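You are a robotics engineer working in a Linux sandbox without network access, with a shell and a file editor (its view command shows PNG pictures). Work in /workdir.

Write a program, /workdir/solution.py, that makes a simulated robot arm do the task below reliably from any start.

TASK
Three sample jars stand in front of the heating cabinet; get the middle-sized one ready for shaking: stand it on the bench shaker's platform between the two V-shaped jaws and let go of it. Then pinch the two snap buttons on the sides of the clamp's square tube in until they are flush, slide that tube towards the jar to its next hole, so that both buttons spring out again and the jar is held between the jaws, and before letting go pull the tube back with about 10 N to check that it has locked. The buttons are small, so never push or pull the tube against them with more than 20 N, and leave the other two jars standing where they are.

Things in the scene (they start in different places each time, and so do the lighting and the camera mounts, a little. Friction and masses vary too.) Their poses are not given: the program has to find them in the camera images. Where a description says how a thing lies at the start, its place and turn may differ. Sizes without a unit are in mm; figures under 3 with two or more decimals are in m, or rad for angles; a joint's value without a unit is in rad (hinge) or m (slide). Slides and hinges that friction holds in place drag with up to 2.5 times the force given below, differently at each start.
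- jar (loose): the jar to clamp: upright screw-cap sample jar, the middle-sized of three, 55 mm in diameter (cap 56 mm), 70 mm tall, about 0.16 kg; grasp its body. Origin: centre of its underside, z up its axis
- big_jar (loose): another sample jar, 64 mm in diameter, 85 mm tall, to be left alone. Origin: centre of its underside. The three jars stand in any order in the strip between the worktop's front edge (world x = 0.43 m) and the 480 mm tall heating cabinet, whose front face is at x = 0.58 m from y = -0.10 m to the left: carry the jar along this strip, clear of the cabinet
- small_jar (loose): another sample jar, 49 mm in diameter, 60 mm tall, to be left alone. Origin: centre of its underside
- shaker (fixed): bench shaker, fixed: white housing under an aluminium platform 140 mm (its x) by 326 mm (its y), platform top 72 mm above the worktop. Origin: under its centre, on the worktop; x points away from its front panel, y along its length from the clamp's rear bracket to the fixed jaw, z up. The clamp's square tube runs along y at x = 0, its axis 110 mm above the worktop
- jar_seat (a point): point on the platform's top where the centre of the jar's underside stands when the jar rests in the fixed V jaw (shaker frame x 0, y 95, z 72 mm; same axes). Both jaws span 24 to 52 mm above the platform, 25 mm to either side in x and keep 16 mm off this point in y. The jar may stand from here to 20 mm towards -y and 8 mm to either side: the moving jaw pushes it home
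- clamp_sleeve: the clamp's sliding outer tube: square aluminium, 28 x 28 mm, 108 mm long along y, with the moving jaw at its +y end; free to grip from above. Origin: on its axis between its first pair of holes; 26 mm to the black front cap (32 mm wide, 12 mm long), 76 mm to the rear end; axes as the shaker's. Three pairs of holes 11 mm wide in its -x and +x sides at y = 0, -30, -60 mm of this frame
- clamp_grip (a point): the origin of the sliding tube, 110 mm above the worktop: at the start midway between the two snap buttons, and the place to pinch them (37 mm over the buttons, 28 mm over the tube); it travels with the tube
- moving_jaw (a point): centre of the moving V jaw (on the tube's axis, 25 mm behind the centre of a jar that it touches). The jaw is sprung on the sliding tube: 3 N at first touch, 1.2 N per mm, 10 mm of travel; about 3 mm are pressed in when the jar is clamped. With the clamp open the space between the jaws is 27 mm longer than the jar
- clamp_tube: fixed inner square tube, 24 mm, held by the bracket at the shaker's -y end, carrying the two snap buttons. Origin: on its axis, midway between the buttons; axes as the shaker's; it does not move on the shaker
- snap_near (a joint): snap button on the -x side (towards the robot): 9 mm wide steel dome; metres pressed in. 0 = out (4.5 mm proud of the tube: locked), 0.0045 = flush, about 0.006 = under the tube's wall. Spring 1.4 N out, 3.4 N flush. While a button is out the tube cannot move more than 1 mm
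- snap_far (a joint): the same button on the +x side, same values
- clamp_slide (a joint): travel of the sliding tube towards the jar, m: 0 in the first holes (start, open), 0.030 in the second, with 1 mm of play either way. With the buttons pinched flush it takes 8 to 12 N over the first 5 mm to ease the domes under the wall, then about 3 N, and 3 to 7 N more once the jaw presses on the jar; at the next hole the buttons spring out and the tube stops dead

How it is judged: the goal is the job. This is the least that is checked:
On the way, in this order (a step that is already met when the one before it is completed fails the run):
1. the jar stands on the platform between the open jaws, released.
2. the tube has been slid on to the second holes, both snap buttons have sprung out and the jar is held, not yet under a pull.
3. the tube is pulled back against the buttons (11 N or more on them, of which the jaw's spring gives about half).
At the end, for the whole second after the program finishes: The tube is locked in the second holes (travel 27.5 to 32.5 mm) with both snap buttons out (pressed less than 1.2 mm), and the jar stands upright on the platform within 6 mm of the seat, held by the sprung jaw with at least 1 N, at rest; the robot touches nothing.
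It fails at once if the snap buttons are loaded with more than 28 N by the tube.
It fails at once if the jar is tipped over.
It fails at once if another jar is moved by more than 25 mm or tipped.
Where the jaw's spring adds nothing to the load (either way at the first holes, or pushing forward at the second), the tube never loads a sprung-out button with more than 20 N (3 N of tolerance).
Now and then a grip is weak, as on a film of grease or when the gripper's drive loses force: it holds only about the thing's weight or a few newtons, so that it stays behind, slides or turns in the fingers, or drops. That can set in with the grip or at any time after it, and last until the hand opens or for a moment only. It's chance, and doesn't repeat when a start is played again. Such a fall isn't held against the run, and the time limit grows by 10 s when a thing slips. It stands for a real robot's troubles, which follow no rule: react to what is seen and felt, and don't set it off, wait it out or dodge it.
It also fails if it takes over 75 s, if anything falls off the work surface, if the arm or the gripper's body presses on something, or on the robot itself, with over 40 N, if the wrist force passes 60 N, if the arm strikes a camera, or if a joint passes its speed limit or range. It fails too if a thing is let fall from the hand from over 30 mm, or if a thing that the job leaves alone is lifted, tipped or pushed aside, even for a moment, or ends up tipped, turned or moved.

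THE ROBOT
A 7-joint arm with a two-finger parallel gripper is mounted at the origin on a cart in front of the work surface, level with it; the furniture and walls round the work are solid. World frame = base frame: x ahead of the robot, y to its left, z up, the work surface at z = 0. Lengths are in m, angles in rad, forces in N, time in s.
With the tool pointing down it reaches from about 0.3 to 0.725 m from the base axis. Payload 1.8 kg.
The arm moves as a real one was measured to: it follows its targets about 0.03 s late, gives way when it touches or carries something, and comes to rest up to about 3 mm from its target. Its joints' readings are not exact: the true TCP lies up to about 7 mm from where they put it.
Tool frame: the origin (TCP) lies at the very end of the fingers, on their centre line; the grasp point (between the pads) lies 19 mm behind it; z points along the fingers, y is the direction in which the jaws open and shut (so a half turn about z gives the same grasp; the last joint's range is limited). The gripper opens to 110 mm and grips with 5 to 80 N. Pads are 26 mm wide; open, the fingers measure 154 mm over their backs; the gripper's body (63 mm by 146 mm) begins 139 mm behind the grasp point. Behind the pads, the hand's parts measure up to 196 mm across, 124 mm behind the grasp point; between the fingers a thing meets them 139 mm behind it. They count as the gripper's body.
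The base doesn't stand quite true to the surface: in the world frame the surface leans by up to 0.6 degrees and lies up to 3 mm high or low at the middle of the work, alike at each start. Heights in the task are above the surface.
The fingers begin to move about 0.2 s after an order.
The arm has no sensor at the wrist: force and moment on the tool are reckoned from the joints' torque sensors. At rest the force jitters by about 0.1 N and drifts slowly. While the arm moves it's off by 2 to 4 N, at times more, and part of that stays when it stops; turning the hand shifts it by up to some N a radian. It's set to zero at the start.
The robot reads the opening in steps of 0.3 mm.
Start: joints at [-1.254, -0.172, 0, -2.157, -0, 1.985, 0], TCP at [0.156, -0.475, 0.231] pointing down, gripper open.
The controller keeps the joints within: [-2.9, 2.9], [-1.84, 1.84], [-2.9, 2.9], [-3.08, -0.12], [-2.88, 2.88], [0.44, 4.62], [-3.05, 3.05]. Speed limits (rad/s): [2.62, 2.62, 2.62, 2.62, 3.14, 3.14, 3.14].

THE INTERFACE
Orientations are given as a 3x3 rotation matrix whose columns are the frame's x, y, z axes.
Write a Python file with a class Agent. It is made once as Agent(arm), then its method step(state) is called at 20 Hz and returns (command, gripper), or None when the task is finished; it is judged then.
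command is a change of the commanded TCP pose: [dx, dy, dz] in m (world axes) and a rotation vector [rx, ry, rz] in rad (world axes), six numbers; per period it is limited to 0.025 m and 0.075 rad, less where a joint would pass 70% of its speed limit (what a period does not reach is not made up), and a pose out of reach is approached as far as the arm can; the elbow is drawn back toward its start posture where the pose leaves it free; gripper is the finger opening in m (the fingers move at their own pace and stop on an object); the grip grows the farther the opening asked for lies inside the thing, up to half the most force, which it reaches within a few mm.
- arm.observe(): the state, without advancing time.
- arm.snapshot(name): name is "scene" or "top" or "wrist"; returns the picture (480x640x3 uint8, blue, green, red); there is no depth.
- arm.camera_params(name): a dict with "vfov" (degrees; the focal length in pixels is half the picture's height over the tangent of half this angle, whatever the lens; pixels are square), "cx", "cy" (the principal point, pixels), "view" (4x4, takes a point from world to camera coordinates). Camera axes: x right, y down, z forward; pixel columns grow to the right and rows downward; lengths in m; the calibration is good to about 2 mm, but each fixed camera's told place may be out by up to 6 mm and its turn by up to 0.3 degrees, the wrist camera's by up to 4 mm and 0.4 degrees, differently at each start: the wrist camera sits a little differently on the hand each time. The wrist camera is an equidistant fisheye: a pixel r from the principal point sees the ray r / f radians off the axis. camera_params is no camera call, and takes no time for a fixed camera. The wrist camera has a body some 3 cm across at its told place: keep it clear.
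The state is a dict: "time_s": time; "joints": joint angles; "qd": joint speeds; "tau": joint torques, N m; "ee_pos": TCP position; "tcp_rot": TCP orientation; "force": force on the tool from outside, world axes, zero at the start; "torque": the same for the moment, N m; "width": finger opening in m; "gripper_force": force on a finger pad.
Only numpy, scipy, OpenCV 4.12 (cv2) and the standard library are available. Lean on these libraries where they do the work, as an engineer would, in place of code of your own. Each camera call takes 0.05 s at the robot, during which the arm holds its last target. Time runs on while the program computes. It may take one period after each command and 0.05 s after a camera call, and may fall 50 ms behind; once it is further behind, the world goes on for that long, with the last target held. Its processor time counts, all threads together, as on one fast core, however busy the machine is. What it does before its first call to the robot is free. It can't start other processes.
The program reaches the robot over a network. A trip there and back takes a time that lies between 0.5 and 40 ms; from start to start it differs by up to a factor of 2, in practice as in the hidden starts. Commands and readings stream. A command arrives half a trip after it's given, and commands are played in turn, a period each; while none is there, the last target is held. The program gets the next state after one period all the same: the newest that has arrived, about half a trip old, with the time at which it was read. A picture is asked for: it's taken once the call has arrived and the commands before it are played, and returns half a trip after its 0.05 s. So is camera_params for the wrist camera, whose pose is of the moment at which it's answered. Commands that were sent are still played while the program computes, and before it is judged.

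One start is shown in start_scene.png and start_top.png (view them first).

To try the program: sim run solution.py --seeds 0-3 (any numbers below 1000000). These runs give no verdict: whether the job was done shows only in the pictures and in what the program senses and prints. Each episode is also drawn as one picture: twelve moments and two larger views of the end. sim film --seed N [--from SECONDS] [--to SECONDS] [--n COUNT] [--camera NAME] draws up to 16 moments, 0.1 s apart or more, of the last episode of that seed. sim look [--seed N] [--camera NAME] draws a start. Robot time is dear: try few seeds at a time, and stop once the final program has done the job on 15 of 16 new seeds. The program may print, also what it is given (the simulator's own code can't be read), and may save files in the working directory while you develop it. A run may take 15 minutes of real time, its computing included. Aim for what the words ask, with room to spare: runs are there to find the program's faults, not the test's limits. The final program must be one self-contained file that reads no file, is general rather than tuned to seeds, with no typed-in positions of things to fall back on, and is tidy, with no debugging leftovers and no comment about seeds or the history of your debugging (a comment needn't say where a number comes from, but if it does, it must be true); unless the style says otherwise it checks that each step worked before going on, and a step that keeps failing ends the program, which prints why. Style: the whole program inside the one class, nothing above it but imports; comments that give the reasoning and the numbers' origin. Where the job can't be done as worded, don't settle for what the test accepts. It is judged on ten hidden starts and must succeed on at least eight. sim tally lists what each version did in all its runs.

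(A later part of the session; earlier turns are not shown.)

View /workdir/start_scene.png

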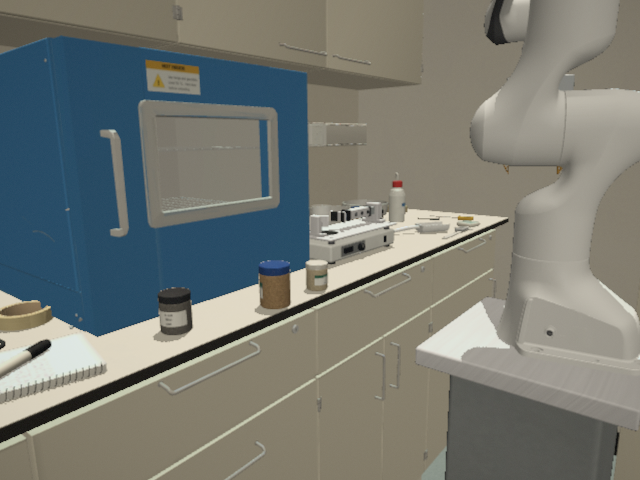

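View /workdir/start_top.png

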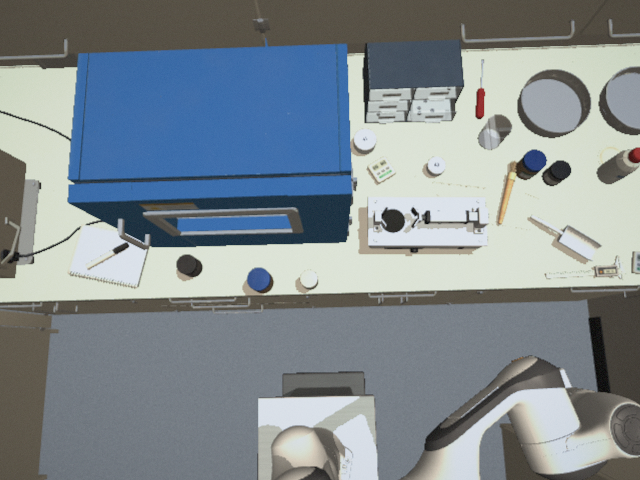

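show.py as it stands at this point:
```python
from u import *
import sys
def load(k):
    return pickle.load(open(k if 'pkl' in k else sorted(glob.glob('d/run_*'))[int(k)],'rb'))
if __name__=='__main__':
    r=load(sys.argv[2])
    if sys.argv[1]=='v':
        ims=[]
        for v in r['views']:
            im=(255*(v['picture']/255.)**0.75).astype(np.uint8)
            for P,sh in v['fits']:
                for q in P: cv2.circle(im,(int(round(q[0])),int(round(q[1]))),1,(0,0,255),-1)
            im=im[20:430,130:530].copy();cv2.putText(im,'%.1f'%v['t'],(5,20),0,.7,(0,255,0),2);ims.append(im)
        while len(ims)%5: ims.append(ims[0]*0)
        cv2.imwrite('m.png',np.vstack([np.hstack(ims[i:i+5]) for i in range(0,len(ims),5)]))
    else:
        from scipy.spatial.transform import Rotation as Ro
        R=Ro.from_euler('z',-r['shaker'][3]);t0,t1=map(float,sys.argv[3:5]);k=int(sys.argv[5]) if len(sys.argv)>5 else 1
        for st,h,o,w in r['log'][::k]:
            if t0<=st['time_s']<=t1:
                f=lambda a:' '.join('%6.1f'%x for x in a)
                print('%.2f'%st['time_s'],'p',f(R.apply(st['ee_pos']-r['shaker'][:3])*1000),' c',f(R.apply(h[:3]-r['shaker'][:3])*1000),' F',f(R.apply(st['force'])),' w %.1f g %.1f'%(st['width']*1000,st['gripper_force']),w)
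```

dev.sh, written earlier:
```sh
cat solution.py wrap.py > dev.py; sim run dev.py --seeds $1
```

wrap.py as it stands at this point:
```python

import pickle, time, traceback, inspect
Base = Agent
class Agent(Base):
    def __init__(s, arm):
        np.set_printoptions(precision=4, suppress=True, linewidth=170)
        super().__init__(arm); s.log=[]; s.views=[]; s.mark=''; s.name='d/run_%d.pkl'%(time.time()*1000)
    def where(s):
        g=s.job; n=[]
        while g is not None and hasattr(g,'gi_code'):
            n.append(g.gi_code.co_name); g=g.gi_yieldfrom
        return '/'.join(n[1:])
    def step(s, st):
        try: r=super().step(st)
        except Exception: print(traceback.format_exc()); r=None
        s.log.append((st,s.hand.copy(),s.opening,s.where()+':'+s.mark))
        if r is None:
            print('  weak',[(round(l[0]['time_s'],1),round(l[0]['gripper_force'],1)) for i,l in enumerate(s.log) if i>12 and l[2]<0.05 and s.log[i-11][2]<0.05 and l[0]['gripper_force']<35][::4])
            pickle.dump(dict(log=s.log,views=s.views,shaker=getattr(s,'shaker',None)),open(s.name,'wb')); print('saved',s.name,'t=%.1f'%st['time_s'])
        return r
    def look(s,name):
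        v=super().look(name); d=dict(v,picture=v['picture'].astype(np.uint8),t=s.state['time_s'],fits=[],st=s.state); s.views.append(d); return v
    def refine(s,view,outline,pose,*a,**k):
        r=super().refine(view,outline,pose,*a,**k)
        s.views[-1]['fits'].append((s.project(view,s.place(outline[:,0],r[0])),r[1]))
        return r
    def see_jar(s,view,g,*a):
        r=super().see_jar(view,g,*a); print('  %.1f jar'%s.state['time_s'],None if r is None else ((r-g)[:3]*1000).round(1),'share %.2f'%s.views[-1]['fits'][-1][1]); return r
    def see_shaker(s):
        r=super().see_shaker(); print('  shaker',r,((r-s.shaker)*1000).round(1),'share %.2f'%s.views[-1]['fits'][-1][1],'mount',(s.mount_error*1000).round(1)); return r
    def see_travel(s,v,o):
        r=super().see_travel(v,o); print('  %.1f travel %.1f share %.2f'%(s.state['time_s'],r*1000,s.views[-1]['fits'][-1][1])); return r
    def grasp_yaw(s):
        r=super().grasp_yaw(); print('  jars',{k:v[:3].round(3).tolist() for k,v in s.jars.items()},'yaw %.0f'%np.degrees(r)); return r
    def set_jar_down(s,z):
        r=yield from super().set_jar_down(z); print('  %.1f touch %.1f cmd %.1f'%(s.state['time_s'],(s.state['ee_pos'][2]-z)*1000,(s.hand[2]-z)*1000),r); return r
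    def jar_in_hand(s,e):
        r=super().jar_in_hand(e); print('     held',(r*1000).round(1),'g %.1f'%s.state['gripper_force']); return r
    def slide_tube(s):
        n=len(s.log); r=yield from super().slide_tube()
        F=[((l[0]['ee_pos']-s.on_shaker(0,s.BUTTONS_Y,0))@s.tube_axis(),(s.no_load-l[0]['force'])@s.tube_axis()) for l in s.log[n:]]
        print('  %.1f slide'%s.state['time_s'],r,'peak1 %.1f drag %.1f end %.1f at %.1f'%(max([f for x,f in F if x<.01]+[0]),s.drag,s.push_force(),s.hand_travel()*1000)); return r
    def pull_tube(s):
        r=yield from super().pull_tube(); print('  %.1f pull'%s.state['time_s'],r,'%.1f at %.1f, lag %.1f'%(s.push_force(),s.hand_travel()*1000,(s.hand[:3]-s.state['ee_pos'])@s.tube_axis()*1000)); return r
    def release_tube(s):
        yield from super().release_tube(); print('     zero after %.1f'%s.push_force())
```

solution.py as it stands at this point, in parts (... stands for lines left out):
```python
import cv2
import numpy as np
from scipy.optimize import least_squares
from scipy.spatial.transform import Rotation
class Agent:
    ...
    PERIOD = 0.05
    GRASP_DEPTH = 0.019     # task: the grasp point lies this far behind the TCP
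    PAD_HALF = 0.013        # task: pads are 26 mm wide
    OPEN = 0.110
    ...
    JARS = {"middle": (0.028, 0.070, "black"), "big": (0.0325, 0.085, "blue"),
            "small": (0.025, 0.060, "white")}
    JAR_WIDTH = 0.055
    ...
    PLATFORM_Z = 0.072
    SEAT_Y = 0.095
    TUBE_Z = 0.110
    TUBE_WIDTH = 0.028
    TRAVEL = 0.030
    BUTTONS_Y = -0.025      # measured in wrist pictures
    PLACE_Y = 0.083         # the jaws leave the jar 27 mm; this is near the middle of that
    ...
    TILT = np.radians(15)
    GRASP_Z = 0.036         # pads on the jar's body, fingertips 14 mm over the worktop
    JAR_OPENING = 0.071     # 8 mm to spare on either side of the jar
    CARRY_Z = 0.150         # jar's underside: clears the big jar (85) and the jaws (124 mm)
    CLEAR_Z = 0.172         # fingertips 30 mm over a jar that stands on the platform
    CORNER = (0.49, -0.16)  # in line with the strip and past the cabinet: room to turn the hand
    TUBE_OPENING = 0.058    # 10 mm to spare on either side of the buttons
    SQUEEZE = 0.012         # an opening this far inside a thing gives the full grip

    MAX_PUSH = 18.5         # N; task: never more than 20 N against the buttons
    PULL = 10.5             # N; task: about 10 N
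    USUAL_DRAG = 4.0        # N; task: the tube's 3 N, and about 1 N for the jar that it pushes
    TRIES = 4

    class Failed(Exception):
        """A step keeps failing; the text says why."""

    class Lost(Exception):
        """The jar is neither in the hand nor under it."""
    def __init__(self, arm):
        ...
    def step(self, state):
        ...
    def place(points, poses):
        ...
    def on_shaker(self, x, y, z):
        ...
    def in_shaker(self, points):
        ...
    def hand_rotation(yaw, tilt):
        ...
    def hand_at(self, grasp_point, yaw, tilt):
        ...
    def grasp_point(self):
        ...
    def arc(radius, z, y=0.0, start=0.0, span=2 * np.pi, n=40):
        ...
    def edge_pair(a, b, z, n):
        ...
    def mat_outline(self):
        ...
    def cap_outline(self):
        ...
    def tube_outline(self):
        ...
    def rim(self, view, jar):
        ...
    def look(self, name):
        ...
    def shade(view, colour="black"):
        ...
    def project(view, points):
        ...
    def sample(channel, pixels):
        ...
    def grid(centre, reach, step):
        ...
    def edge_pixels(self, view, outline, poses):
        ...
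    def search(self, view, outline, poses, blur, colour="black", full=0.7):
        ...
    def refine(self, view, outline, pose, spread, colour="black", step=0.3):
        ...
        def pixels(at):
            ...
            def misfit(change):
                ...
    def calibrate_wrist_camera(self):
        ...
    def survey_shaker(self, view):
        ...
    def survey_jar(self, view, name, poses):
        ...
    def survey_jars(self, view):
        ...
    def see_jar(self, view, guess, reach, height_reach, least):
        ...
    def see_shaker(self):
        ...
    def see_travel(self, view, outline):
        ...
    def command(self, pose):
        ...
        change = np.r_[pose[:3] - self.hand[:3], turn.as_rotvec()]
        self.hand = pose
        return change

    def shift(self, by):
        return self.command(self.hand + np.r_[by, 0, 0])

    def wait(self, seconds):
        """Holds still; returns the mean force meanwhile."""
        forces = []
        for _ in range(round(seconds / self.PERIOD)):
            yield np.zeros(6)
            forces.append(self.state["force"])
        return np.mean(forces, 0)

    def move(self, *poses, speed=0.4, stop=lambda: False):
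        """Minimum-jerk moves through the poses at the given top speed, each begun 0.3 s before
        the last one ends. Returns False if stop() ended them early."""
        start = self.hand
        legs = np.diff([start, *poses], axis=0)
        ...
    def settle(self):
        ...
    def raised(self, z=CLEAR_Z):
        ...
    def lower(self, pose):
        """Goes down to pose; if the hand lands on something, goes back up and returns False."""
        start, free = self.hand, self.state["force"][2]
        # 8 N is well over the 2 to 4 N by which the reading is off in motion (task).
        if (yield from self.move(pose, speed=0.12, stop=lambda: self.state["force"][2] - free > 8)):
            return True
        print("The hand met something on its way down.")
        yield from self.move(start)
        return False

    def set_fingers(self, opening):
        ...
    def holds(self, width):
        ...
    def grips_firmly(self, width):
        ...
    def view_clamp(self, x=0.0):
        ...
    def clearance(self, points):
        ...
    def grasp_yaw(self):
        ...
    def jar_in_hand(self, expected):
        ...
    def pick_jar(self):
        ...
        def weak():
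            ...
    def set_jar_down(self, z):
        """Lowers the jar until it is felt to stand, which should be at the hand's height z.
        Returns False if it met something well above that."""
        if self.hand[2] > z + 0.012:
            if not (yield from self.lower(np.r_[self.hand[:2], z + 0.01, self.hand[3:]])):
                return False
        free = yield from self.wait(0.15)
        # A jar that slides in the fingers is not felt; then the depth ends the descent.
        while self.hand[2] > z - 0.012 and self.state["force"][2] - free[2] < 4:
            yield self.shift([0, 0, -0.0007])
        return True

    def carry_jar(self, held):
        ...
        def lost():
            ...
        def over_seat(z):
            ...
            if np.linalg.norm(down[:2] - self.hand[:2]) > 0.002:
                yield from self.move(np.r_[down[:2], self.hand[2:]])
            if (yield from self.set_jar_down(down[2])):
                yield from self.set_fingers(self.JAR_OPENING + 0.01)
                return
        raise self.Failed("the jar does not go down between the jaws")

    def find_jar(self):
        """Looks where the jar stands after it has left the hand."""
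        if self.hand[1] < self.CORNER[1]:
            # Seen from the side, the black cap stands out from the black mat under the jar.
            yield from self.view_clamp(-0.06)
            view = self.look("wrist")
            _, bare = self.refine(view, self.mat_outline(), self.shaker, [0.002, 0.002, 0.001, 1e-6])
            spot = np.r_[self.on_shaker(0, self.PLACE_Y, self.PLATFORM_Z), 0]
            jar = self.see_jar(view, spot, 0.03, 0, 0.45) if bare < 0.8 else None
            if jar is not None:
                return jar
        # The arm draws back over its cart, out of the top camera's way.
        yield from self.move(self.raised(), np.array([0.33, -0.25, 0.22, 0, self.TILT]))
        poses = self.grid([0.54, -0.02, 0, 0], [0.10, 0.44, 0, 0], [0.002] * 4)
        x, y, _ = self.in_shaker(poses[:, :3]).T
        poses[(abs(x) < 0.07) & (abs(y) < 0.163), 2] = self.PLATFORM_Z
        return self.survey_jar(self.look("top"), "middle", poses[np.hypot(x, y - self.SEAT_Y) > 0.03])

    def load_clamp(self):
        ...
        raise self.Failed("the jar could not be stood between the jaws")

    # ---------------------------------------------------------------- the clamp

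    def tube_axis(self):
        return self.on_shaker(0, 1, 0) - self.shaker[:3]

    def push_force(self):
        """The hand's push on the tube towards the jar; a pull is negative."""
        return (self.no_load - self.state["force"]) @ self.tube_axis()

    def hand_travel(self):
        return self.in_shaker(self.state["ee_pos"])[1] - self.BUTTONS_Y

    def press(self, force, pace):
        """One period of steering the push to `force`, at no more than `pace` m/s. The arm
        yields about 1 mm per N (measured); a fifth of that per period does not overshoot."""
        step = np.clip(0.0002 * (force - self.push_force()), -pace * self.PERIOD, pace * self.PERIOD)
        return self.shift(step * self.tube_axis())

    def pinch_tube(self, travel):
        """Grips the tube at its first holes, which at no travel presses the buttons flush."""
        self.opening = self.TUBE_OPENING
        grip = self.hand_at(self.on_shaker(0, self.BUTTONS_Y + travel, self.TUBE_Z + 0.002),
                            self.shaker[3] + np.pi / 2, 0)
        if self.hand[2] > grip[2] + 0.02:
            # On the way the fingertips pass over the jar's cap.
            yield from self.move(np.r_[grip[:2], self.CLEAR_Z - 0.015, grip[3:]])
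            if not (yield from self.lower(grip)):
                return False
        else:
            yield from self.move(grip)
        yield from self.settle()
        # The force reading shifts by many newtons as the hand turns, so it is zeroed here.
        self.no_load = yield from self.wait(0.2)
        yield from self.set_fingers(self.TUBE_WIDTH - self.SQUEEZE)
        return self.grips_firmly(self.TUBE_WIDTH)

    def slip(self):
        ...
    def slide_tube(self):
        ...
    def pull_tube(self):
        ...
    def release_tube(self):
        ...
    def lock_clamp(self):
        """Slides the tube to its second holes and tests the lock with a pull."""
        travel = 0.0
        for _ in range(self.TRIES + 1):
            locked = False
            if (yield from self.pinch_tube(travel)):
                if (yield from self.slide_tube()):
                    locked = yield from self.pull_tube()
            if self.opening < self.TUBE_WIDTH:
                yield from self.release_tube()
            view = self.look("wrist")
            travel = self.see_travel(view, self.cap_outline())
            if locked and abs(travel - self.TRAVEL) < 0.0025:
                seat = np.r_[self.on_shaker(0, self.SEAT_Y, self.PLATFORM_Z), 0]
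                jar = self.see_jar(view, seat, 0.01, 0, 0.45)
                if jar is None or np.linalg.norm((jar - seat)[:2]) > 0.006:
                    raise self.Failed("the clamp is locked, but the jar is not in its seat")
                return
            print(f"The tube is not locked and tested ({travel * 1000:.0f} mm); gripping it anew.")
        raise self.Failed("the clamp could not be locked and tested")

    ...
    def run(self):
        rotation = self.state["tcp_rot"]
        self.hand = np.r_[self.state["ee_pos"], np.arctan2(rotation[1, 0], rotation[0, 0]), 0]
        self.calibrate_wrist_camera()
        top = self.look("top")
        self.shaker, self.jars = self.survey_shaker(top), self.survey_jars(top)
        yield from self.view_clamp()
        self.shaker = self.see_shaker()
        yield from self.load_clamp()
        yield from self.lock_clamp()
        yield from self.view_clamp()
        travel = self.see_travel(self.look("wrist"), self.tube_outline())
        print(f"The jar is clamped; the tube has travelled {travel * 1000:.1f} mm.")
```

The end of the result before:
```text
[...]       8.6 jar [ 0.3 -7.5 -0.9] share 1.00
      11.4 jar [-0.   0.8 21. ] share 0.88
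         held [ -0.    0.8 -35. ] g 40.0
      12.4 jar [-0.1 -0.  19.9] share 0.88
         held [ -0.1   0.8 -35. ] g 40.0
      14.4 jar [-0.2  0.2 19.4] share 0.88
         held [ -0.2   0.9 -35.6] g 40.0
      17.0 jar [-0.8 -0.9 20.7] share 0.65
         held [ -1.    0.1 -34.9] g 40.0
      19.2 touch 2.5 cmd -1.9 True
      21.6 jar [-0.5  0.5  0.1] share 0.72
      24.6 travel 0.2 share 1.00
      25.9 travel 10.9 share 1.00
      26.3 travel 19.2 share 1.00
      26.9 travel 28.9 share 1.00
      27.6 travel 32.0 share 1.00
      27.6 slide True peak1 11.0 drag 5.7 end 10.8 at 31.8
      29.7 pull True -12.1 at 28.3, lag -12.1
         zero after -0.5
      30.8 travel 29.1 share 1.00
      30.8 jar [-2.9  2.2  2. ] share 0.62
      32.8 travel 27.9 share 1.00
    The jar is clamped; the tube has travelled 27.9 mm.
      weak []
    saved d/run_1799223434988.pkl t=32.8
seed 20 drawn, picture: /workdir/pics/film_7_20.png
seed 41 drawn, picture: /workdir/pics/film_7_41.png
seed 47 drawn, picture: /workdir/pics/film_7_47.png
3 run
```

```bash
cd /workdir; python3 show.py v -1; cp m.png m2.png;  python3 show.py v -3; python3 show.py l -1 26.4 32.4 2
```

View /workdir/m2.png

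View /workdir/pics/film_7_41.png

```text
26.48 p   -0.1  -24.6   94.3  c    0.0  -25.0   93.0  F    0.6   -2.5    1.6  w 38.0 g 0.0 lock_clamp/pinch_tube/set_fingers:
26.58 p   -0.1  -24.6   94.3  c    0.0  -25.0   93.0  F    0.1   -1.5    1.7  w 26.2 g 40.0 lock_clamp/pinch_tube/set_fingers:
26.68 p   -0.1  -24.6   94.3  c    0.0  -24.2   93.0  F    0.0   -1.7    1.9  w 26.2 g 40.0 lock_clamp/slide_tube/slide_tube:
26.87 p   -0.1  -24.5   94.3  c    0.0  -22.6   93.0  F   -0.1   -2.8    1.6  w 26.2 g 40.0 lock_clamp/slide_tube/slide_tube:
26.97 p   -0.1  -24.5   94.3  c    0.0  -21.0   93.0  F    0.5   -4.1    0.8  w 26.2 g 40.0 lock_clamp/slide_tube/slide_tube:
27.07 p   -0.1  -24.3   94.3  c    0.0  -19.4   93.0  F    0.8   -6.1    0.5  w 26.2 g 40.0 lock_clamp/slide_tube/slide_tube:
27.17 p   -0.1  -24.0   94.3  c    0.0  -17.8   93.0  F    1.3   -7.4    0.4  w 26.2 g 40.0 lock_clamp/slide_tube/slide_tube:
27.27 p   -0.1  -23.6   94.3  c    0.0  -16.2   93.0  F    2.2   -8.9   -0.7  w 26.2 g 40.0 lock_clamp/slide_tube/slide_tube:
27.37 p   -0.1  -23.1   94.3  c    0.0  -14.6   93.0  F    1.2   -9.6   -1.0  w 26.2 g 40.0 lock_clamp/slide_tube/slide_tube:
27.47 p   -0.1  -22.3   94.3  c    0.0  -13.0   93.0  F    0.6  -10.9   -1.2  w 26.2 g 40.0 lock_clamp/slide_tube/slide_tube:
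27.57 p   -0.1  -21.9   94.2  c    0.0  -11.4   93.0  F    1.5  -12.1   -1.7  w 26.2 g 40.0 lock_clamp/slide_tube/slide_tube:
27.67 p   -0.1  -21.6   94.2  c    0.0   -9.8   93.0  F    2.2  -13.8   -1.9  w 26.2 g 40.0 lock_clamp/slide_tube/slide_tube:
27.77 p   -0.0  -20.0   94.3  c    0.0   -8.2   93.0  F    1.0  -12.3   -1.3  w 26.2 g 40.0 lock_clamp/slide_tube/slide_tube:
27.87 p   -0.1  -14.5   94.2  c    0.0   -6.6   93.0  F    0.7   -8.5    0.2  w 26.2 g 40.0 lock_clamp/slide_tube/slide_tube:
28.06 p   -0.1  -10.3   94.2  c    0.0   -5.0   93.0  F    0.3   -6.8   -0.2  w 26.2 g 40.0 lock_clamp/slide_tube/slide_tube:
28.16 p   -0.2   -9.9   94.2  c    0.0   -3.4   93.0  F    1.3   -8.0   -1.2  w 26.2 g 40.0 lock_clamp/slide_tube/slide_tube:
28.26 p   -0.2   -8.4   94.1  c    0.0   -1.8   93.0  F    0.9   -8.0   -1.1  w 26.2 g 40.0 lock_clamp/slide_tube/slide_tube:
28.36 p   -0.2   -6.3   94.1  c    0.0   -0.2   93.0  F    1.2   -7.6   -1.8  w 26.2 g 40.0 lock_clamp/slide_tube/slide_tube:
28.54 p   -0.2   -4.0   94.1  c    0.0    1.4   93.0  F    0.9   -7.5   -1.0  w 26.2 g 40.0 lock_clamp/slide_tube/slide_tube:
28.64 p   -0.2   -3.4   94.1  c    0.0    3.0   93.0  F    0.9   -8.1   -1.4  w 26.2 g 40.0 lock_clamp/slide_tube/slide_tube:
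28.74 p   -0.2   -1.7   94.1  c    0.0    4.6   93.0  F    1.1   -8.6   -2.3  w 26.2 g 40.0 lock_clamp/slide_tube/slide_tube:
28.84 p   -0.2    0.8   94.1  c    0.0    6.2   93.0  F    0.8   -5.7   -0.7  w 26.2 g 40.0 lock_clamp/slide_tube/slide_tube:
28.94 p   -0.2    4.2   94.0  c    0.0    7.8   93.0  F    0.4   -6.4   -2.8  w 26.2 g 40.0 lock_clamp/slide_tube/slide_tube:
29.12 p   -0.2    4.4   94.0  c    0.0    9.4   93.0  F    1.3   -6.1   -1.9  w 26.2 g 40.0 lock_clamp/slide_tube/slide_tube:
29.23 p   -0.2    4.5   94.0  c    0.0   11.0   93.0  F    0.8   -8.3   -2.2  w 26.2 g 40.0 lock_clamp/slide_tube/slide_tube:
29.32 p   -0.2    4.7   94.0  c    0.0   12.6   93.0  F    1.2  -10.2   -2.3  w 26.2 g 40.0 lock_clamp/slide_tube/slide_tube:
29.43 p   -0.1    5.0   94.0  c    0.0   14.2   93.0  F    1.4  -11.6   -2.5  w 26.2 g 40.0 lock_clamp/slide_tube/slide_tube:
29.52 p   -0.1    5.9   94.0  c    0.0   15.8   93.0  F    1.2  -13.0   -3.5  w 26.2 g 40.0 lock_clamp/slide_tube/slide_tube:
29.72 p   -0.1    6.6   94.0  c    0.0   13.3   93.0  F    2.6  -13.6   -2.8  w 26.2 g 40.0 lock_clamp/pull_tube/pull_tube:
29.82 p   -0.2    6.5   94.0  c    0.0   10.8   93.0  F    3.7  -11.3   -3.8  w 26.2 g 40.0 lock_clamp/pull_tube/pull_tube:
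29.92 p   -0.2    6.1   94.0  c    0.0    8.3   93.0  F    3.0   -8.8   -3.2  w 26.2 g 40.0 lock_clamp/pull_tube/pull_tube:
30.02 p   -0.2    4.8   94.0  c    0.0    5.8   93.0  F    2.3   -6.2   -2.6  w 26.2 g 40.0 lock_clamp/pull_tube/pull_tube:
30.12 p   -0.2    4.2   94.1  c    0.0    3.3   93.0  F    1.6   -3.1   -1.3  w 26.2 g 40.0 lock_clamp/pull_tube/pull_tube:
30.22 p   -0.2    4.1   94.1  c    0.0    0.8   93.0  F    2.0   -0.8   -1.4  w 26.2 g 40.0 lock_clamp/pull_tube/pull_tube:
30.32 p   -0.2    3.9   94.1  c    0.0   -1.7   93.0  F    1.5    2.4   -1.4  w 26.2 g 40.0 lock_clamp/pull_tube/pull_tube:
30.42 p   -0.3    3.7   94.1  c    0.0   -3.7   93.0  F    0.8    5.2   -0.5  w 26.2 g 40.0 lock_clamp/pull_tube/pull_tube:
30.52 p   -0.3    3.6   94.1  c    0.0   -4.9   93.0  F    1.0    6.9    0.1  w 26.2 g 40.0 lock_clamp/pull_tube/pull_tube:
30.62 p   -0.3    3.6   94.1  c    0.0   -5.4   93.0  F    0.9    8.3    0.8  w 26.2 g 40.0 lock_clamp/pull_tube/pull_tube:
30.72 p   -0.3    3.6   94.1  c    0.0   -5.6   93.0  F    1.0    8.8    0.6  w 26.2 g 40.0 lock_clamp/pull_tube/pull_tube:
30.82 p   -0.3    3.5   94.1  c    0.0   -5.8   93.0  F    0.9    9.1    0.7  w 26.2 g 40.0 lock_clamp/pull_tube/pull_tube:
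30.92 p   -0.3    3.5   94.1  c    0.0   -5.9   93.0  F    0.9    9.0    0.9  w 26.2 g 40.0 lock_clamp/pull_tube/pull_tube:
31.02 p   -0.3    3.5   94.1  c    0.0   -6.0   93.0  F    0.7    9.2    1.1  w 26.2 g 40.0 lock_clamp/pull_tube/pull_tube:
31.12 p   -0.3    3.5   94.1  c    0.0   -6.0   93.0  F    1.0    9.2    1.2  w 26.2 g 40.0 lock_clamp/pull_tube/pull_tube:
31.22 p   -0.3    3.5   94.1  c    0.0   -4.0   93.0  F    0.8    9.1    1.1  w 26.2 g 40.0 lock_clamp/release_tube/release_tube:
31.32 p   -0.3    3.7   94.1  c    0.0   -0.2   93.0  F    0.3    6.7    1.4  w 26.2 g 40.0 lock_clamp/release_tube/release_tube:
31.42 p   -0.2    3.9   94.1  c    0.0    2.2   93.0  F    0.5    3.1    0.2  w 26.2 g 40.0 lock_clamp/release_tube/release_tube:
31.52 p   -0.2    4.1   94.0  c    0.0    3.6   93.0  F    0.3    0.6   -1.0  w 26.2 g 40.0 lock_clamp/release_tube/release_tube:
31.62 p   -0.2    4.2   94.0  c    0.0    4.4   93.0  F    0.4   -0.6   -1.0  w 26.2 g 40.0 lock_clamp/release_tube/release_tube:
31.72 p   -0.2    4.2   94.0  c    0.0    4.7   93.0  F    0.5   -1.3   -0.9  w 26.2 g 40.0 lock_clamp/release_tube/release_tube/set_fingers/wait:
31.82 p   -0.2    4.2   94.0  c    0.0    4.7   93.0  F    0.5   -1.4   -1.0  w 26.2 g 40.0 lock_clamp/release_tube/release_tube/set_fingers/wait:
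31.92 p   -0.2    4.2   94.0  c    0.0    4.7   93.0  F    0.5   -1.5   -0.9  w 26.2 g 40.0 lock_clamp/release_tube/release_tube/set_fingers/wait:
32.02 p   -0.0    4.3   94.2  c    0.0    4.7   93.0  F    0.4   -1.7   -0.0  w 45.4 g 0.0 lock_clamp/release_tube/release_tube/set_fingers:
32.12 p    0.4    4.7   94.5  c    0.0    4.7   93.0  F    1.2   -2.9    0.0  w 56.5 g 0.0 lock_clamp/release_tube/release_tube/set_fingers:
32.22 p    0.4    4.7   94.5  c    0.0    4.7   93.0  F    0.9   -3.0    0.1  w 57.9 g 0.0 lock_clamp/release_tube/release_tube/set_fingers:
32.32 p    0.4    4.7   94.5  c    0.0    4.7   93.1  F    1.3   -3.2    0.2  w 57.9 g 0.0 view_clamp/move:
```

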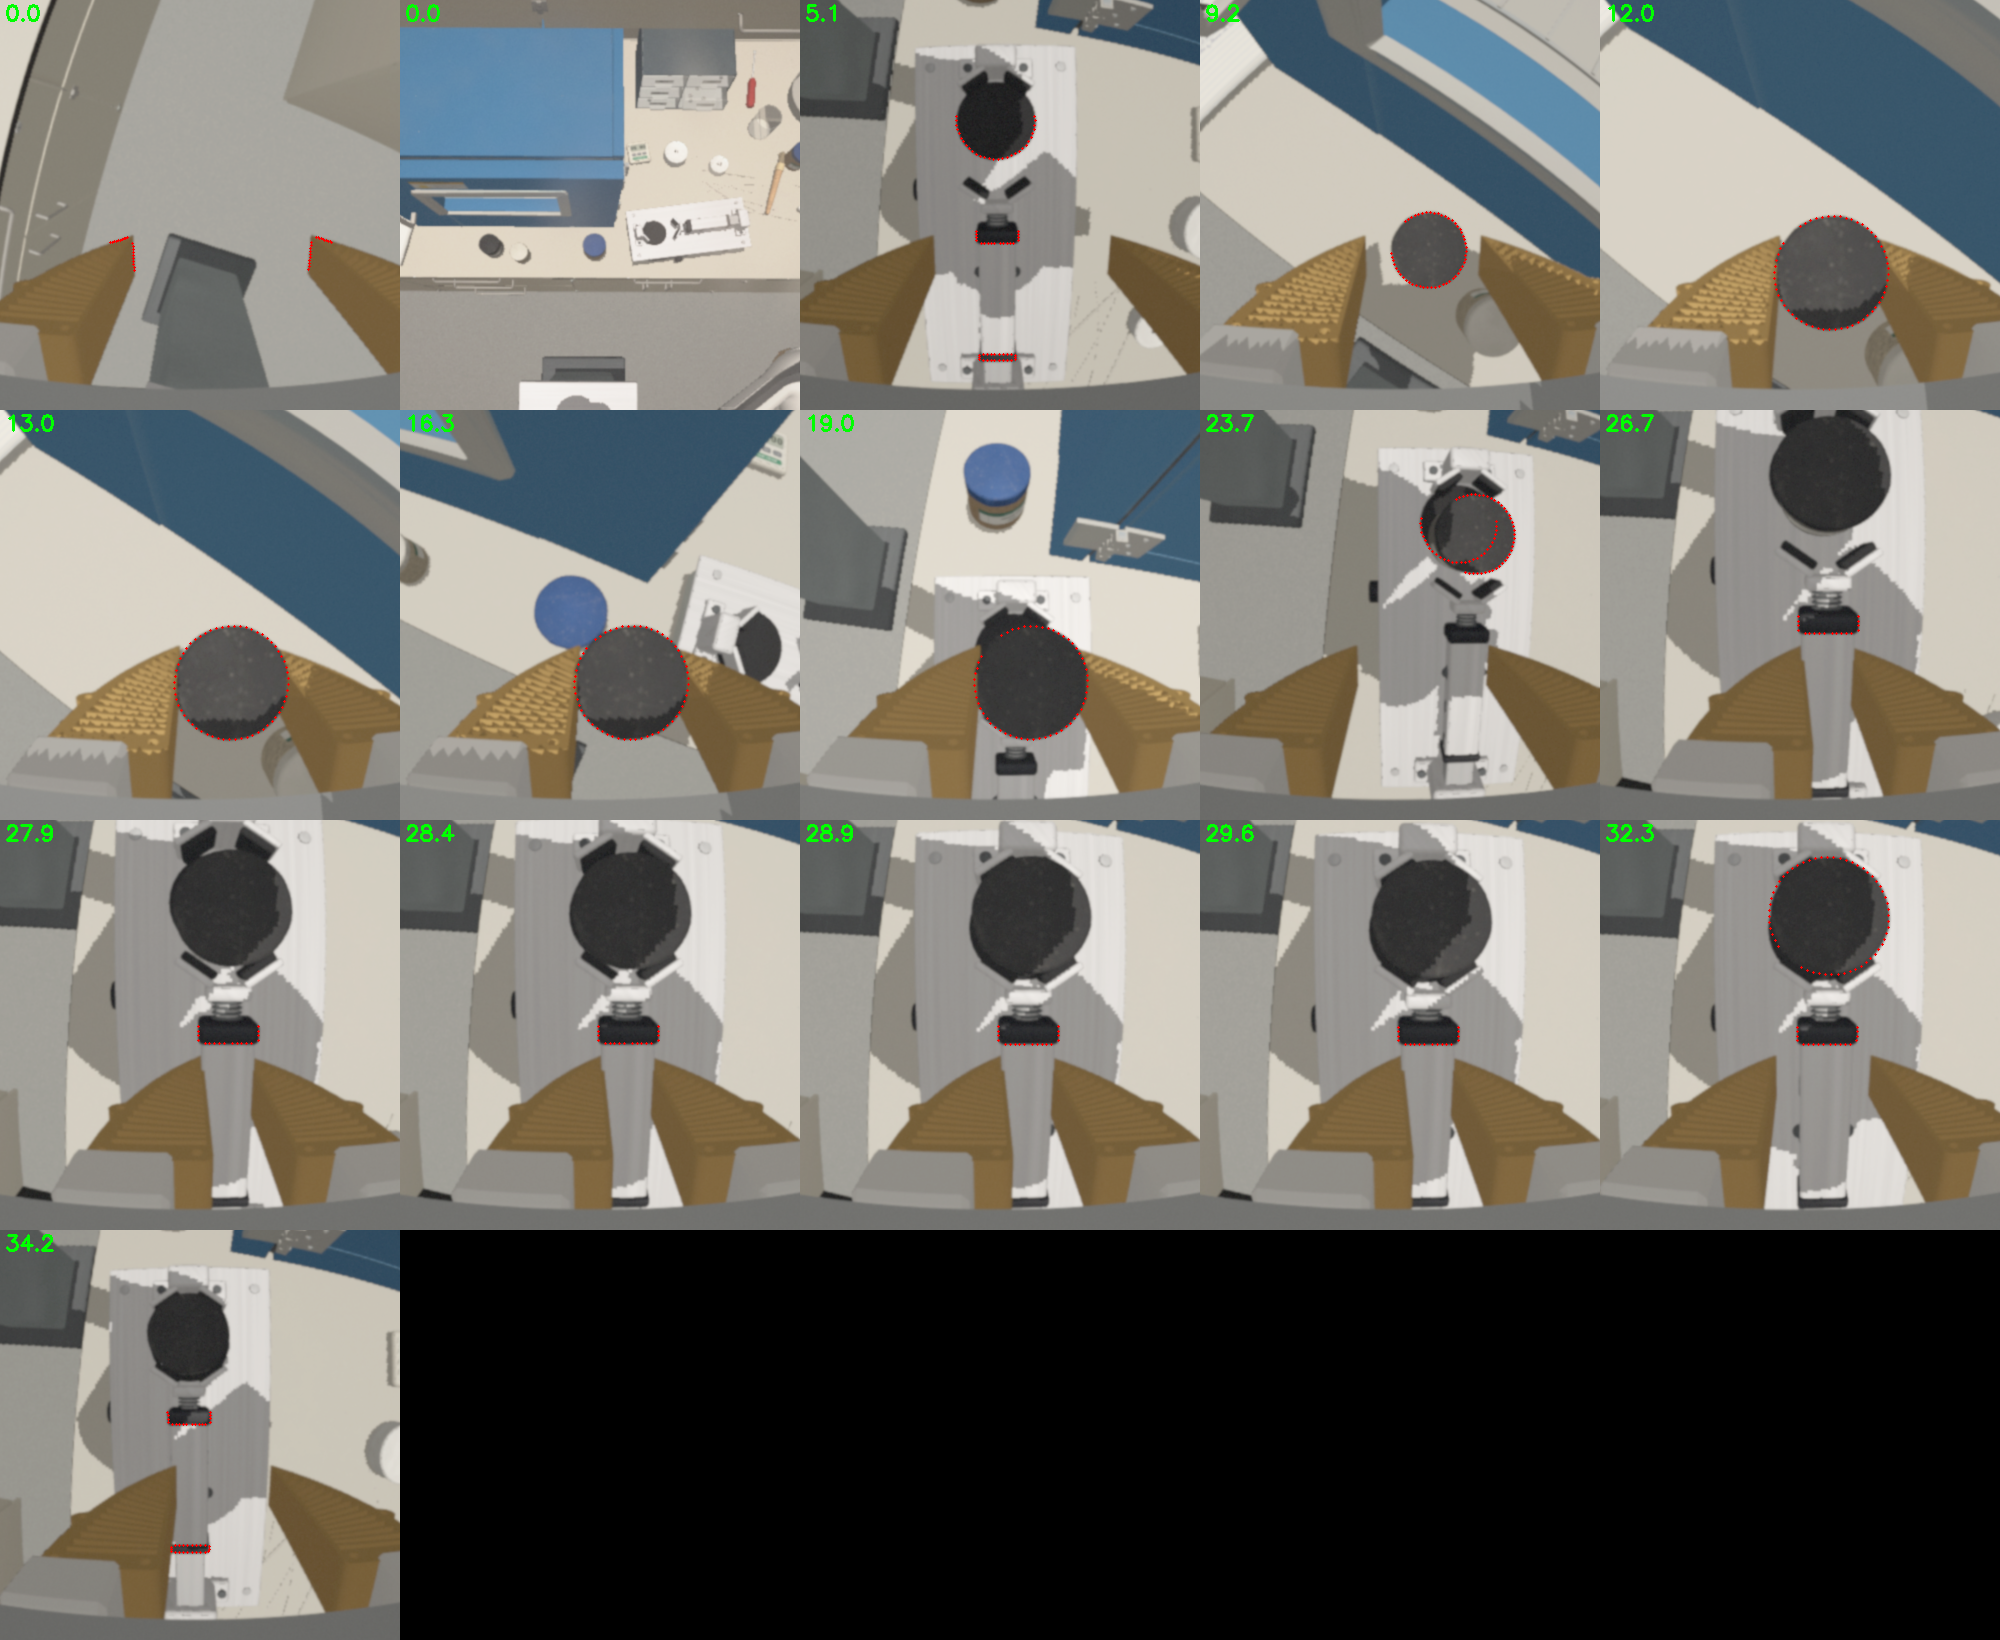

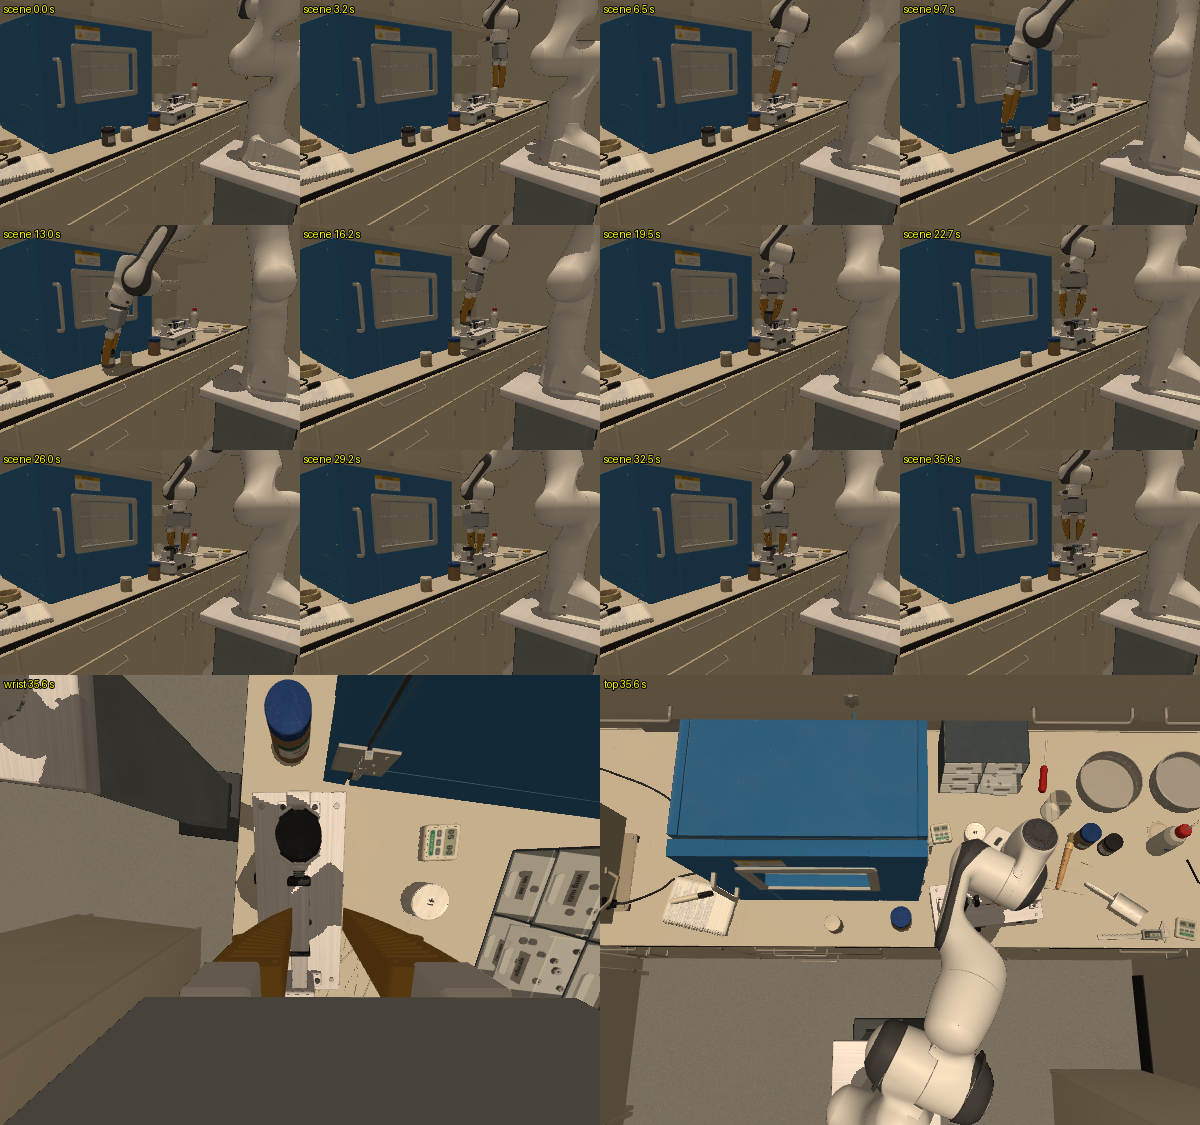

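```bash
cd /workdir; python3 - <<'E'
s=open('solution.py').read()
def rep(a,b):
    global s
    assert s.count(a)==1,a
    s=s.replace(a,b)
rep('''    def push_force(self):
        """The hand's push on the tube towards the jar; a pull is negative."""
        return (self.no_load - self.state["force"]) @ self.tube_axis()
''','''    def load(self):
        """The hand's force along the tube, with an offset. Joint friction puts the reading
        out by about 2 N, so it is averaged with what the arm's give tells."""
        give = self.hand[:3] - self.state["ee_pos"]
        return (self.STIFFNESS * give - self.state["force"]) @ self.tube_axis() / 2

    def push_force(self):
        """The hand's push on the tube towards the jar; a pull is negative."""
        return self.load() - self.no_load
''')
rep('''        """One period of steering the push to `force`, at no more than `pace` m/s. The arm
        yields about 1 mm per N (measured); a fifth of that per period does not overshoot."""
        step = np.clip(0.0002 * (force - self.push_force()), -pace * self.PERIOD, pace * self.PERIOD)
        return self.shift(step * self.tube_axis())
''','''        """One period of steering the push to `force`, at no more than `pace` m/s. Making up a
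        quarter of the difference each period does not overshoot."""
        step = 0.25 * (force - self.push_force()) / self.STIFFNESS
        return self.shift(np.clip(step, -pace * self.PERIOD, pace * self.PERIOD) * self.tube_axis())
''')
rep('''        self.no_load = yield from self.wait(0.2)
''','''        self.no_load = yield from self.wait(0.2, self.load)
''')
rep('''    def wait(self, seconds):
        """Holds still; returns the mean force meanwhile."""
        forces = []
        for _ in range(round(seconds / self.PERIOD)):
            yield np.zeros(6)
            forces.append(self.state["force"])
        return np.mean(forces, 0)
''','''    def wait(self, seconds, reading=lambda: 0):
        """Holds still; returns the mean of the reading meanwhile."""
        values = []
        for _ in range(round(seconds / self.PERIOD)):
            yield np.zeros(6)
            values.append(reading())
        return np.mean(values)

    def up_force(self):
        return self.state["force"][2]
''')
rep('start, free = self.hand, self.state["force"][2]','start, free = self.hand, self.up_force()')
rep('stop=lambda: self.state["force"][2] - free > 8','stop=lambda: self.up_force() - free > 8')
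rep('free = yield from self.wait(0.15)','free = yield from self.wait(0.15, self.up_force)')
rep('self.state["force"][2] - free[2] < 4','self.up_force() - free < 4')
rep('''    MAX_PUSH = 18.5 ''','''    STIFFNESS = 1000.0      # N/m by which the arm gives way along the tube (measured)
    MAX_PUSH = 18.5 ''')
rep('''    PULL = 10.5             # N; task: about 10 N
    USUAL_DRAG = 4.0        # N; task: the tube's 3 N, and about 1 N for the jar that it pushes
''','''    PULL = 11.0             # N; task: about 10 N, and 1 N for the doubt in the reading
    USUAL_DRAG = 5.5        # N read while a tube with the task's 3 N slides and pushes the jar
''')
rep('''            if locked and abs(travel - self.TRAVEL) < 0.0025:
                seat = np.r_[self.on_shaker(0, self.SEAT_Y, self.PLATFORM_Z), 0]
                jar = self.see_jar(view, seat, 0.01, 0, 0.45)
                if jar is None or np.linalg.norm((jar - seat)[:2]) > 0.006:
                    raise self.Failed("the clamp is locked, but the jar is not in its seat")
                return
''','''            if locked and abs(travel - self.TRAVEL) < 0.003:
                return
''')
rep('''    def find_jar(self):
        """Looks where the jar stands after it has left the hand."""
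        if self.hand[1] < self.CORNER[1]:
            # Seen from the side, the black cap stands out from the black mat under the jar.
            yield from self.view_clamp(-0.06)
            view = self.look("wrist")
            _, bare = self.refine(view, self.mat_outline(), self.shaker, [0.002, 0.002, 0.001, 1e-6])
            spot = np.r_[self.on_shaker(0, self.PLACE_Y, self.PLATFORM_Z), 0]
            jar = self.see_jar(view, spot, 0.03, 0, 0.45) if bare < 0.8 else None
''','''    def jar_in_clamp(self):
        """The jar if it stands upright on or near the mat, else None."""
        # Seen from the side, the black cap stands out from the black mat under the jar.
        yield from self.view_clamp(-0.06)
        view = self.look("wrist")
        _, bare = self.refine(view, self.mat_outline(), self.shaker, [0.002, 0.002, 0.001, 1e-6])
        spot = np.r_[self.on_shaker(0, self.PLACE_Y, self.PLATFORM_Z), 0]
        return self.see_jar(view, spot, 0.03, 0, 0.45) if bare < 0.8 else None

    def find_jar(self):
        """Looks where the jar stands after it has left the hand."""
        if self.hand[1] < self.CORNER[1]:
            jar = yield from self.jar_in_clamp()
''')
rep('''        yield from self.view_clamp()
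        travel = self.see_travel(self.look("wrist"), self.tube_outline())
        print(f"The jar is clamped; the tube has travelled {travel * 1000:.1f} mm.")
''','''        jar = yield from self.jar_in_clamp()
        if jar is None or np.linalg.norm((jar[:3] - self.on_shaker(0, self.SEAT_Y, 0))[:2]) > 0.006:
            raise self.Failed("the clamp is locked, but the jar is not seen upright in its seat")
        print("The jar is clamped and the lock has held the pull.")
''')
open('solution.py','w').write(s)
w=open('wrap.py').read()
w=w.replace("(s.no_load-l[0]['force'])@s.tube_axis())","((l[1][:3]-l[0]['ee_pos'])*1000-l[0]['force'])@s.tube_axis()/2-s.no_load)")
w=w.replace("print('  %.1f travel","s.where().count('slide') or print('  %.1f travel")
w=w.replace("r=super().see_jar(view,g,*a); print(","r=super().see_jar(view,g,*a); (r is not None and a[1]>.02) or print(").replace("'g %.1f'%s.state['gripper_force']","'t %.1f g %.1f share %.2f'%(s.state['time_s'],s.state['gripper_force'],s.views[-1]['fits'][-1][1])")
w=w.replace("'share %.2f'%s.views[-1]['fits'][-1][1]); return r\n    def see_shaker","'share',[round(float(f[1]),2) for f in s.views[-1]['fits']]); return r\n    def see_shaker")
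open('wrap.py','w').write(w)
E
bash dev.sh 100-105
```

```text
seed 100: ran (34.82 s, 0.58 s of it while the program computed)
  peaks (forces smoothed over 0.04 s; joint_speed as a share of its limit): {'wrist_N': 11.72, 'joint_speed': 0.48}
  printed:
      shaker [ 0.5581 -0.3858  0.0001 -0.1956] [ 4.   2.5  0.1 -5.6] share 0.94 mount [-0.9  4.1  0.3]
      jars {'middle': [0.509, 0.144, 0.0], 'big': [0.486, 0.002, 0.0], 'small': [0.472, 0.268, 0.0]} yaw 0
      8.2 jar [ 7.3  7.  -0.5] share [0.98]
         held [ -1.2   0.4 -36.3] t 11.5 g 40.0 share 0.92
         held [ -1.2   0.4 -36. ] t 12.5 g 40.0 share 0.89
         held [ -1.2   0.2 -35.7] t 15.4 g 40.0 share 0.89
         held [ -0.8  -0.9 -35.6] t 18.1 g 40.0 share 0.73
      20.2 touch 3.0 cmd -0.5 True
      22.6 jar [ 1.  -0.3  0.2] share [0.33, 0.74]
      25.6 travel 0.2 share 1.00
      26.9 travel 12.5 share 1.00
      27.4 travel 21.5 share 1.00
      28.3 travel 30.6 share 1.00
      28.6 travel 32.0 share 1.00
      28.6 slide True peak1 13.1 drag 6.3 end 11.9 at 32.0
      30.5 pull True -11.8 at 28.5, lag -11.7
         zero after -0.1
      31.5 travel 29.3 share 1.00
      33.4 jar [-7.4 12.2 24.4] share [0.4, 0.67]
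    Stopped: the clamp is locked, but the jar is not seen upright in its seat
      weak []
    saved d/run_1799223552097.pkl t=33.4
seed 101: ran (36.51 s, 0.78 s of it while the program computed)
  peaks (forces smoothed over 0.04 s; joint_speed as a share of its limit): {'wrist_N': 11.42, 'joint_speed': 0.51}
  printed:
      shaker [ 0.5793 -0.3125 -0.0003  0.0334] [ 1.4 -6.5 -0.3  3.4] share 0.94 mount [-0.1  3.6 -1.1]
      jars {'middle': [0.505, 0.248, 0.0], 'big': [0.496, 0.092, 0.0], 'small': [0.502, 0.01, 0.0]} yaw 0
      9.5 jar [ 4.5  0.8 -3.4] share [1.0]
         held [ -1.3   0.4 -34.4] t 12.8 g 40.0 share 0.86
         held [ -1.3   0.4 -34.4] t 13.8 g 40.0 share 0.88
         held [ -1.4   0.  -34.8] t 17.1 g 40.0 share 0.85
         held [ -0.2  -1.3 -35.4] t 19.7 g 40.0 share 0.80
      22.0 touch 0.2 cmd -3.3 True
      24.5 jar [ 0.1 -0.1 -0.1] share [0.4, 0.79]
      27.5 travel 0.5 share 1.00
      28.6 travel 11.6 share 1.00
      29.1 travel 19.6 share 1.00
      29.7 travel 30.0 share 1.00
      30.4 travel 31.8 share 1.00
      30.4 slide True peak1 12.1 drag 5.9 end 9.8 at 31.6
      32.2 pull True -11.4 at 28.8, lag -11.4
         zero after -0.6
      33.2 travel 29.7 share 1.00
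      35.1 jar [-9.6 10.2 21.7] share [0.4, 0.69]
    Stopped: the clamp is locked, but the jar is not seen upright in its seat
      weak []
    saved d/run_1799223552074.pkl t=35.1
seed 102: ran (35.96 s, 1.02 s of it while the program computed)
  peaks (forces smoothed over 0.04 s; joint_speed as a share of its limit): {'wrist_N': 12.66, 'joint_speed': 0.55}
  printed:
      shaker [ 0.5877 -0.3605  0.0003 -0.0879] [-3.7 -9.8  0.3 -7.9] share 0.97 mount [-0.9 -1.   2.8]
      jars {'middle': [0.489, 0.14, 0.0], 'big': [0.51, 0.27, 0.0], 'small': [0.496, -0.014, 0.0]} yaw 0
      9.4 jar [-2.  -5.4 -1.4] share [1.0]
         held [ -1.3   0.6 -35.1] t 12.3 g 40.0 share 0.88
         held [ -1.3   0.6 -35.1] t 13.3 g 40.0 share 0.88
         held [ -1.3   0.4 -35.3] t 16.2 g 40.0 share 0.90
         held [ -1.1  -1.  -34.6] t 18.8 g 40.0 share 0.63
      21.0 touch 2.6 cmd -1.2 True
      23.4 jar [0.2 0.  0.1] share [0.27, 0.79]
      26.4 travel 0.1 share 1.00
      27.7 travel 13.4 share 1.00
      28.3 travel 22.0 share 1.00
      29.2 travel 31.1 share 1.00
      29.5 travel 31.9 share 1.00
      29.5 slide True peak1 12.9 drag 6.5 end 12.1 at 32.0
      31.5 pull True -12.0 at 28.4, lag -12.7
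         zero after 0.1
      32.6 travel 29.3 share 1.00
      34.5 jar [-8.9 10.3 23.9] share [0.4, 0.72]
    Stopped: the clamp is locked, but the jar is not seen upright in its seat
      weak []
    saved d/run_1799223551949.pkl t=34.5
seed 103: ran (35.22 s, 0.97 s of it while the program computed)
  peaks (forces smoothed over 0.04 s; joint_speed as a share of its limit): {'wrist_N': 12.91, 'joint_speed': 0.52}
  printed:
      shaker [ 0.5657 -0.3981 -0.0008  0.1354] [  1.5 -20.1  -0.8  -4.6] share 0.97 mount [1.2 3.4 0.3]
      jars {'middle': [0.495, -0.031, 0.0], 'big': [0.504, 0.12, 0.0], 'small': [0.484, 0.31, 0.0]} yaw 0
      9.0 jar [  4.2 -15.1  -0. ] share [1.0]
         held [ -0.    0.5 -36.3] t 11.9 g 40.0 share 0.88
         held [ -0.    0.5 -36.3] t 12.9 g 40.0 share 0.88
         held [ -0.1   0.9 -36.4] t 14.9 g 40.0 share 0.90
         held [ -0.4  -0.2 -36.9] t 17.7 g 40.0 share 0.78
      19.9 touch 2.2 cmd -2.6 True
      22.4 jar [-0.6 -0.3  0.2] share [0.3, 0.79]
      25.9 travel 0.9 share 0.94
      27.2 travel 12.2 share 0.94
      27.7 travel 20.2 share 1.00
      28.3 travel 30.1 share 1.00
      28.9 travel 32.1 share 0.94
      28.9 slide True peak1 12.6 drag 6.8 end 12.0 at 31.0
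      30.8 pull True -12.2 at 28.2, lag -11.8
         zero after -0.3
      31.8 travel 29.6 share 1.00
      33.8 jar [-11.2   9.1  25. ] share [0.4, 0.72]
    Stopped: the clamp is locked, but the jar is not seen upright in its seat
      weak []
    saved d/run_1799223552028.pkl t=33.8
seed 104: ran (35.9 s, 0.53 s of it while the program computed)
  peaks (forces smoothed over 0.04 s; joint_speed as a share of its limit): {'wrist_N': 13.89, 'joint_speed': 0.54}
  printed:
      shaker [ 0.6037 -0.3487  0.0013 -0.1599] [ 9.9 -9.8  1.3 -9.9] share 0.89 mount [-1.4  3.4  0.1]
      jars {'middle': [0.493, 0.188, 0.0], 'big': [0.49, 0.324, 0.0], 'small': [0.492, -0.01, 0.0]} yaw 0
      8.5 jar [12.  -1.4  0.3] share [1.0]
         held [ -1.4   0.5 -36.7] t 11.9 g 40.0 share 0.85
         held [ -1.4   0.5 -36.7] t 12.9 g 40.0 share 0.83
         held [ -1.4   0.2 -36.9] t 16.0 g 40.0 share 0.87
         held [ -1.   -0.9 -36.3] t 18.7 g 40.0 share 0.63
      20.9 touch 2.1 cmd -1.9 True
      23.4 jar [ 0.7 -0.1  0.2] share [0.33, 0.77]
      26.3 travel 0.1 share 1.00
      27.7 travel 12.9 share 1.00
      28.3 travel 21.0 share 1.00
      28.8 travel 29.6 share 1.00
      29.4 travel 31.8 share 1.00
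      29.4 slide True peak1 14.5 drag 8.0 end 12.2 at 31.8
      31.4 pull True -13.4 at 28.5, lag -14.2
         zero after 0.2
      32.5 travel 29.3 share 1.00
      34.5 jar [-8.1 11.6 24.8] share [0.4, 0.69]
    Stopped: the clamp is locked, but the jar is not seen upright in its seat
      weak []
    saved d/run_1799223596820.pkl t=34.5
seed 105: ran (36.9 s, 0.45 s of it while the program computed)
  peaks (forces smoothed over 0.04 s; joint_speed as a share of its limit): {'wrist_N': 12.42, 'joint_speed': 0.56}
  printed:
      shaker [ 0.581  -0.3433 -0.0005  0.0042] [ -0.  -15.3  -0.5   4.2] share 0.99 mount [ 2.8  0.9 -1.4]
      jars {'middle': [0.491, 0.293, 0.0], 'big': [0.494, -0.024, 0.0], 'small': [0.48, 0.142, 0.0]} yaw 0
      9.3 jar [-1.  -7.5 -3.2] share [1.0]
         held [ -1.5   0.3 -34.9] t 12.7 g 40.0 share 0.90
         held [ -1.5   0.2 -35.1] t 13.7 g 40.0 share 0.88
         held [ -1.5  -0.1 -35. ] t 17.5 g 40.0 share 0.87
         held [ -0.2  -1.5 -35.5] t 20.0 g 40.0 share 0.74
      22.1 touch 1.1 cmd -0.5 True
      24.6 jar [ 0.1 -0.  -0. ] share [0.37, 0.79]
      27.6 travel 0.6 share 1.00
      28.9 travel 13.1 share 1.00
      29.4 travel 21.1 share 1.00
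      30.0 travel 29.8 share 1.00
      30.6 travel 31.9 share 1.00
      30.6 slide True peak1 13.1 drag 6.6 end 11.0 at 31.5
      32.4 pull True -12.2 at 28.5, lag -12.3
         zero after -0.6
      33.5 travel 29.5 share 1.00
      35.5 jar [-9.9 10.  23.5] share [0.37, 0.68]
    Stopped: the clamp is locked, but the jar is not seen upright in its seat
      weak []
    saved d/run_1799223596656.pkl t=35.5
seed 100 drawn, picture: /workdir/pics/film_13_100.png
seed 101 drawn, picture: /workdir/pics/film_13_101.png
seed 102 drawn, picture: /workdir/pics/film_13_102.png
seed 103 drawn, picture: /workdir/pics/film_13_103.png
seed 104 drawn, picture: /workdir/pics/film_13_104.png
seed 105 drawn, picture: /workdir/pics/film_13_105.png
6 run
```

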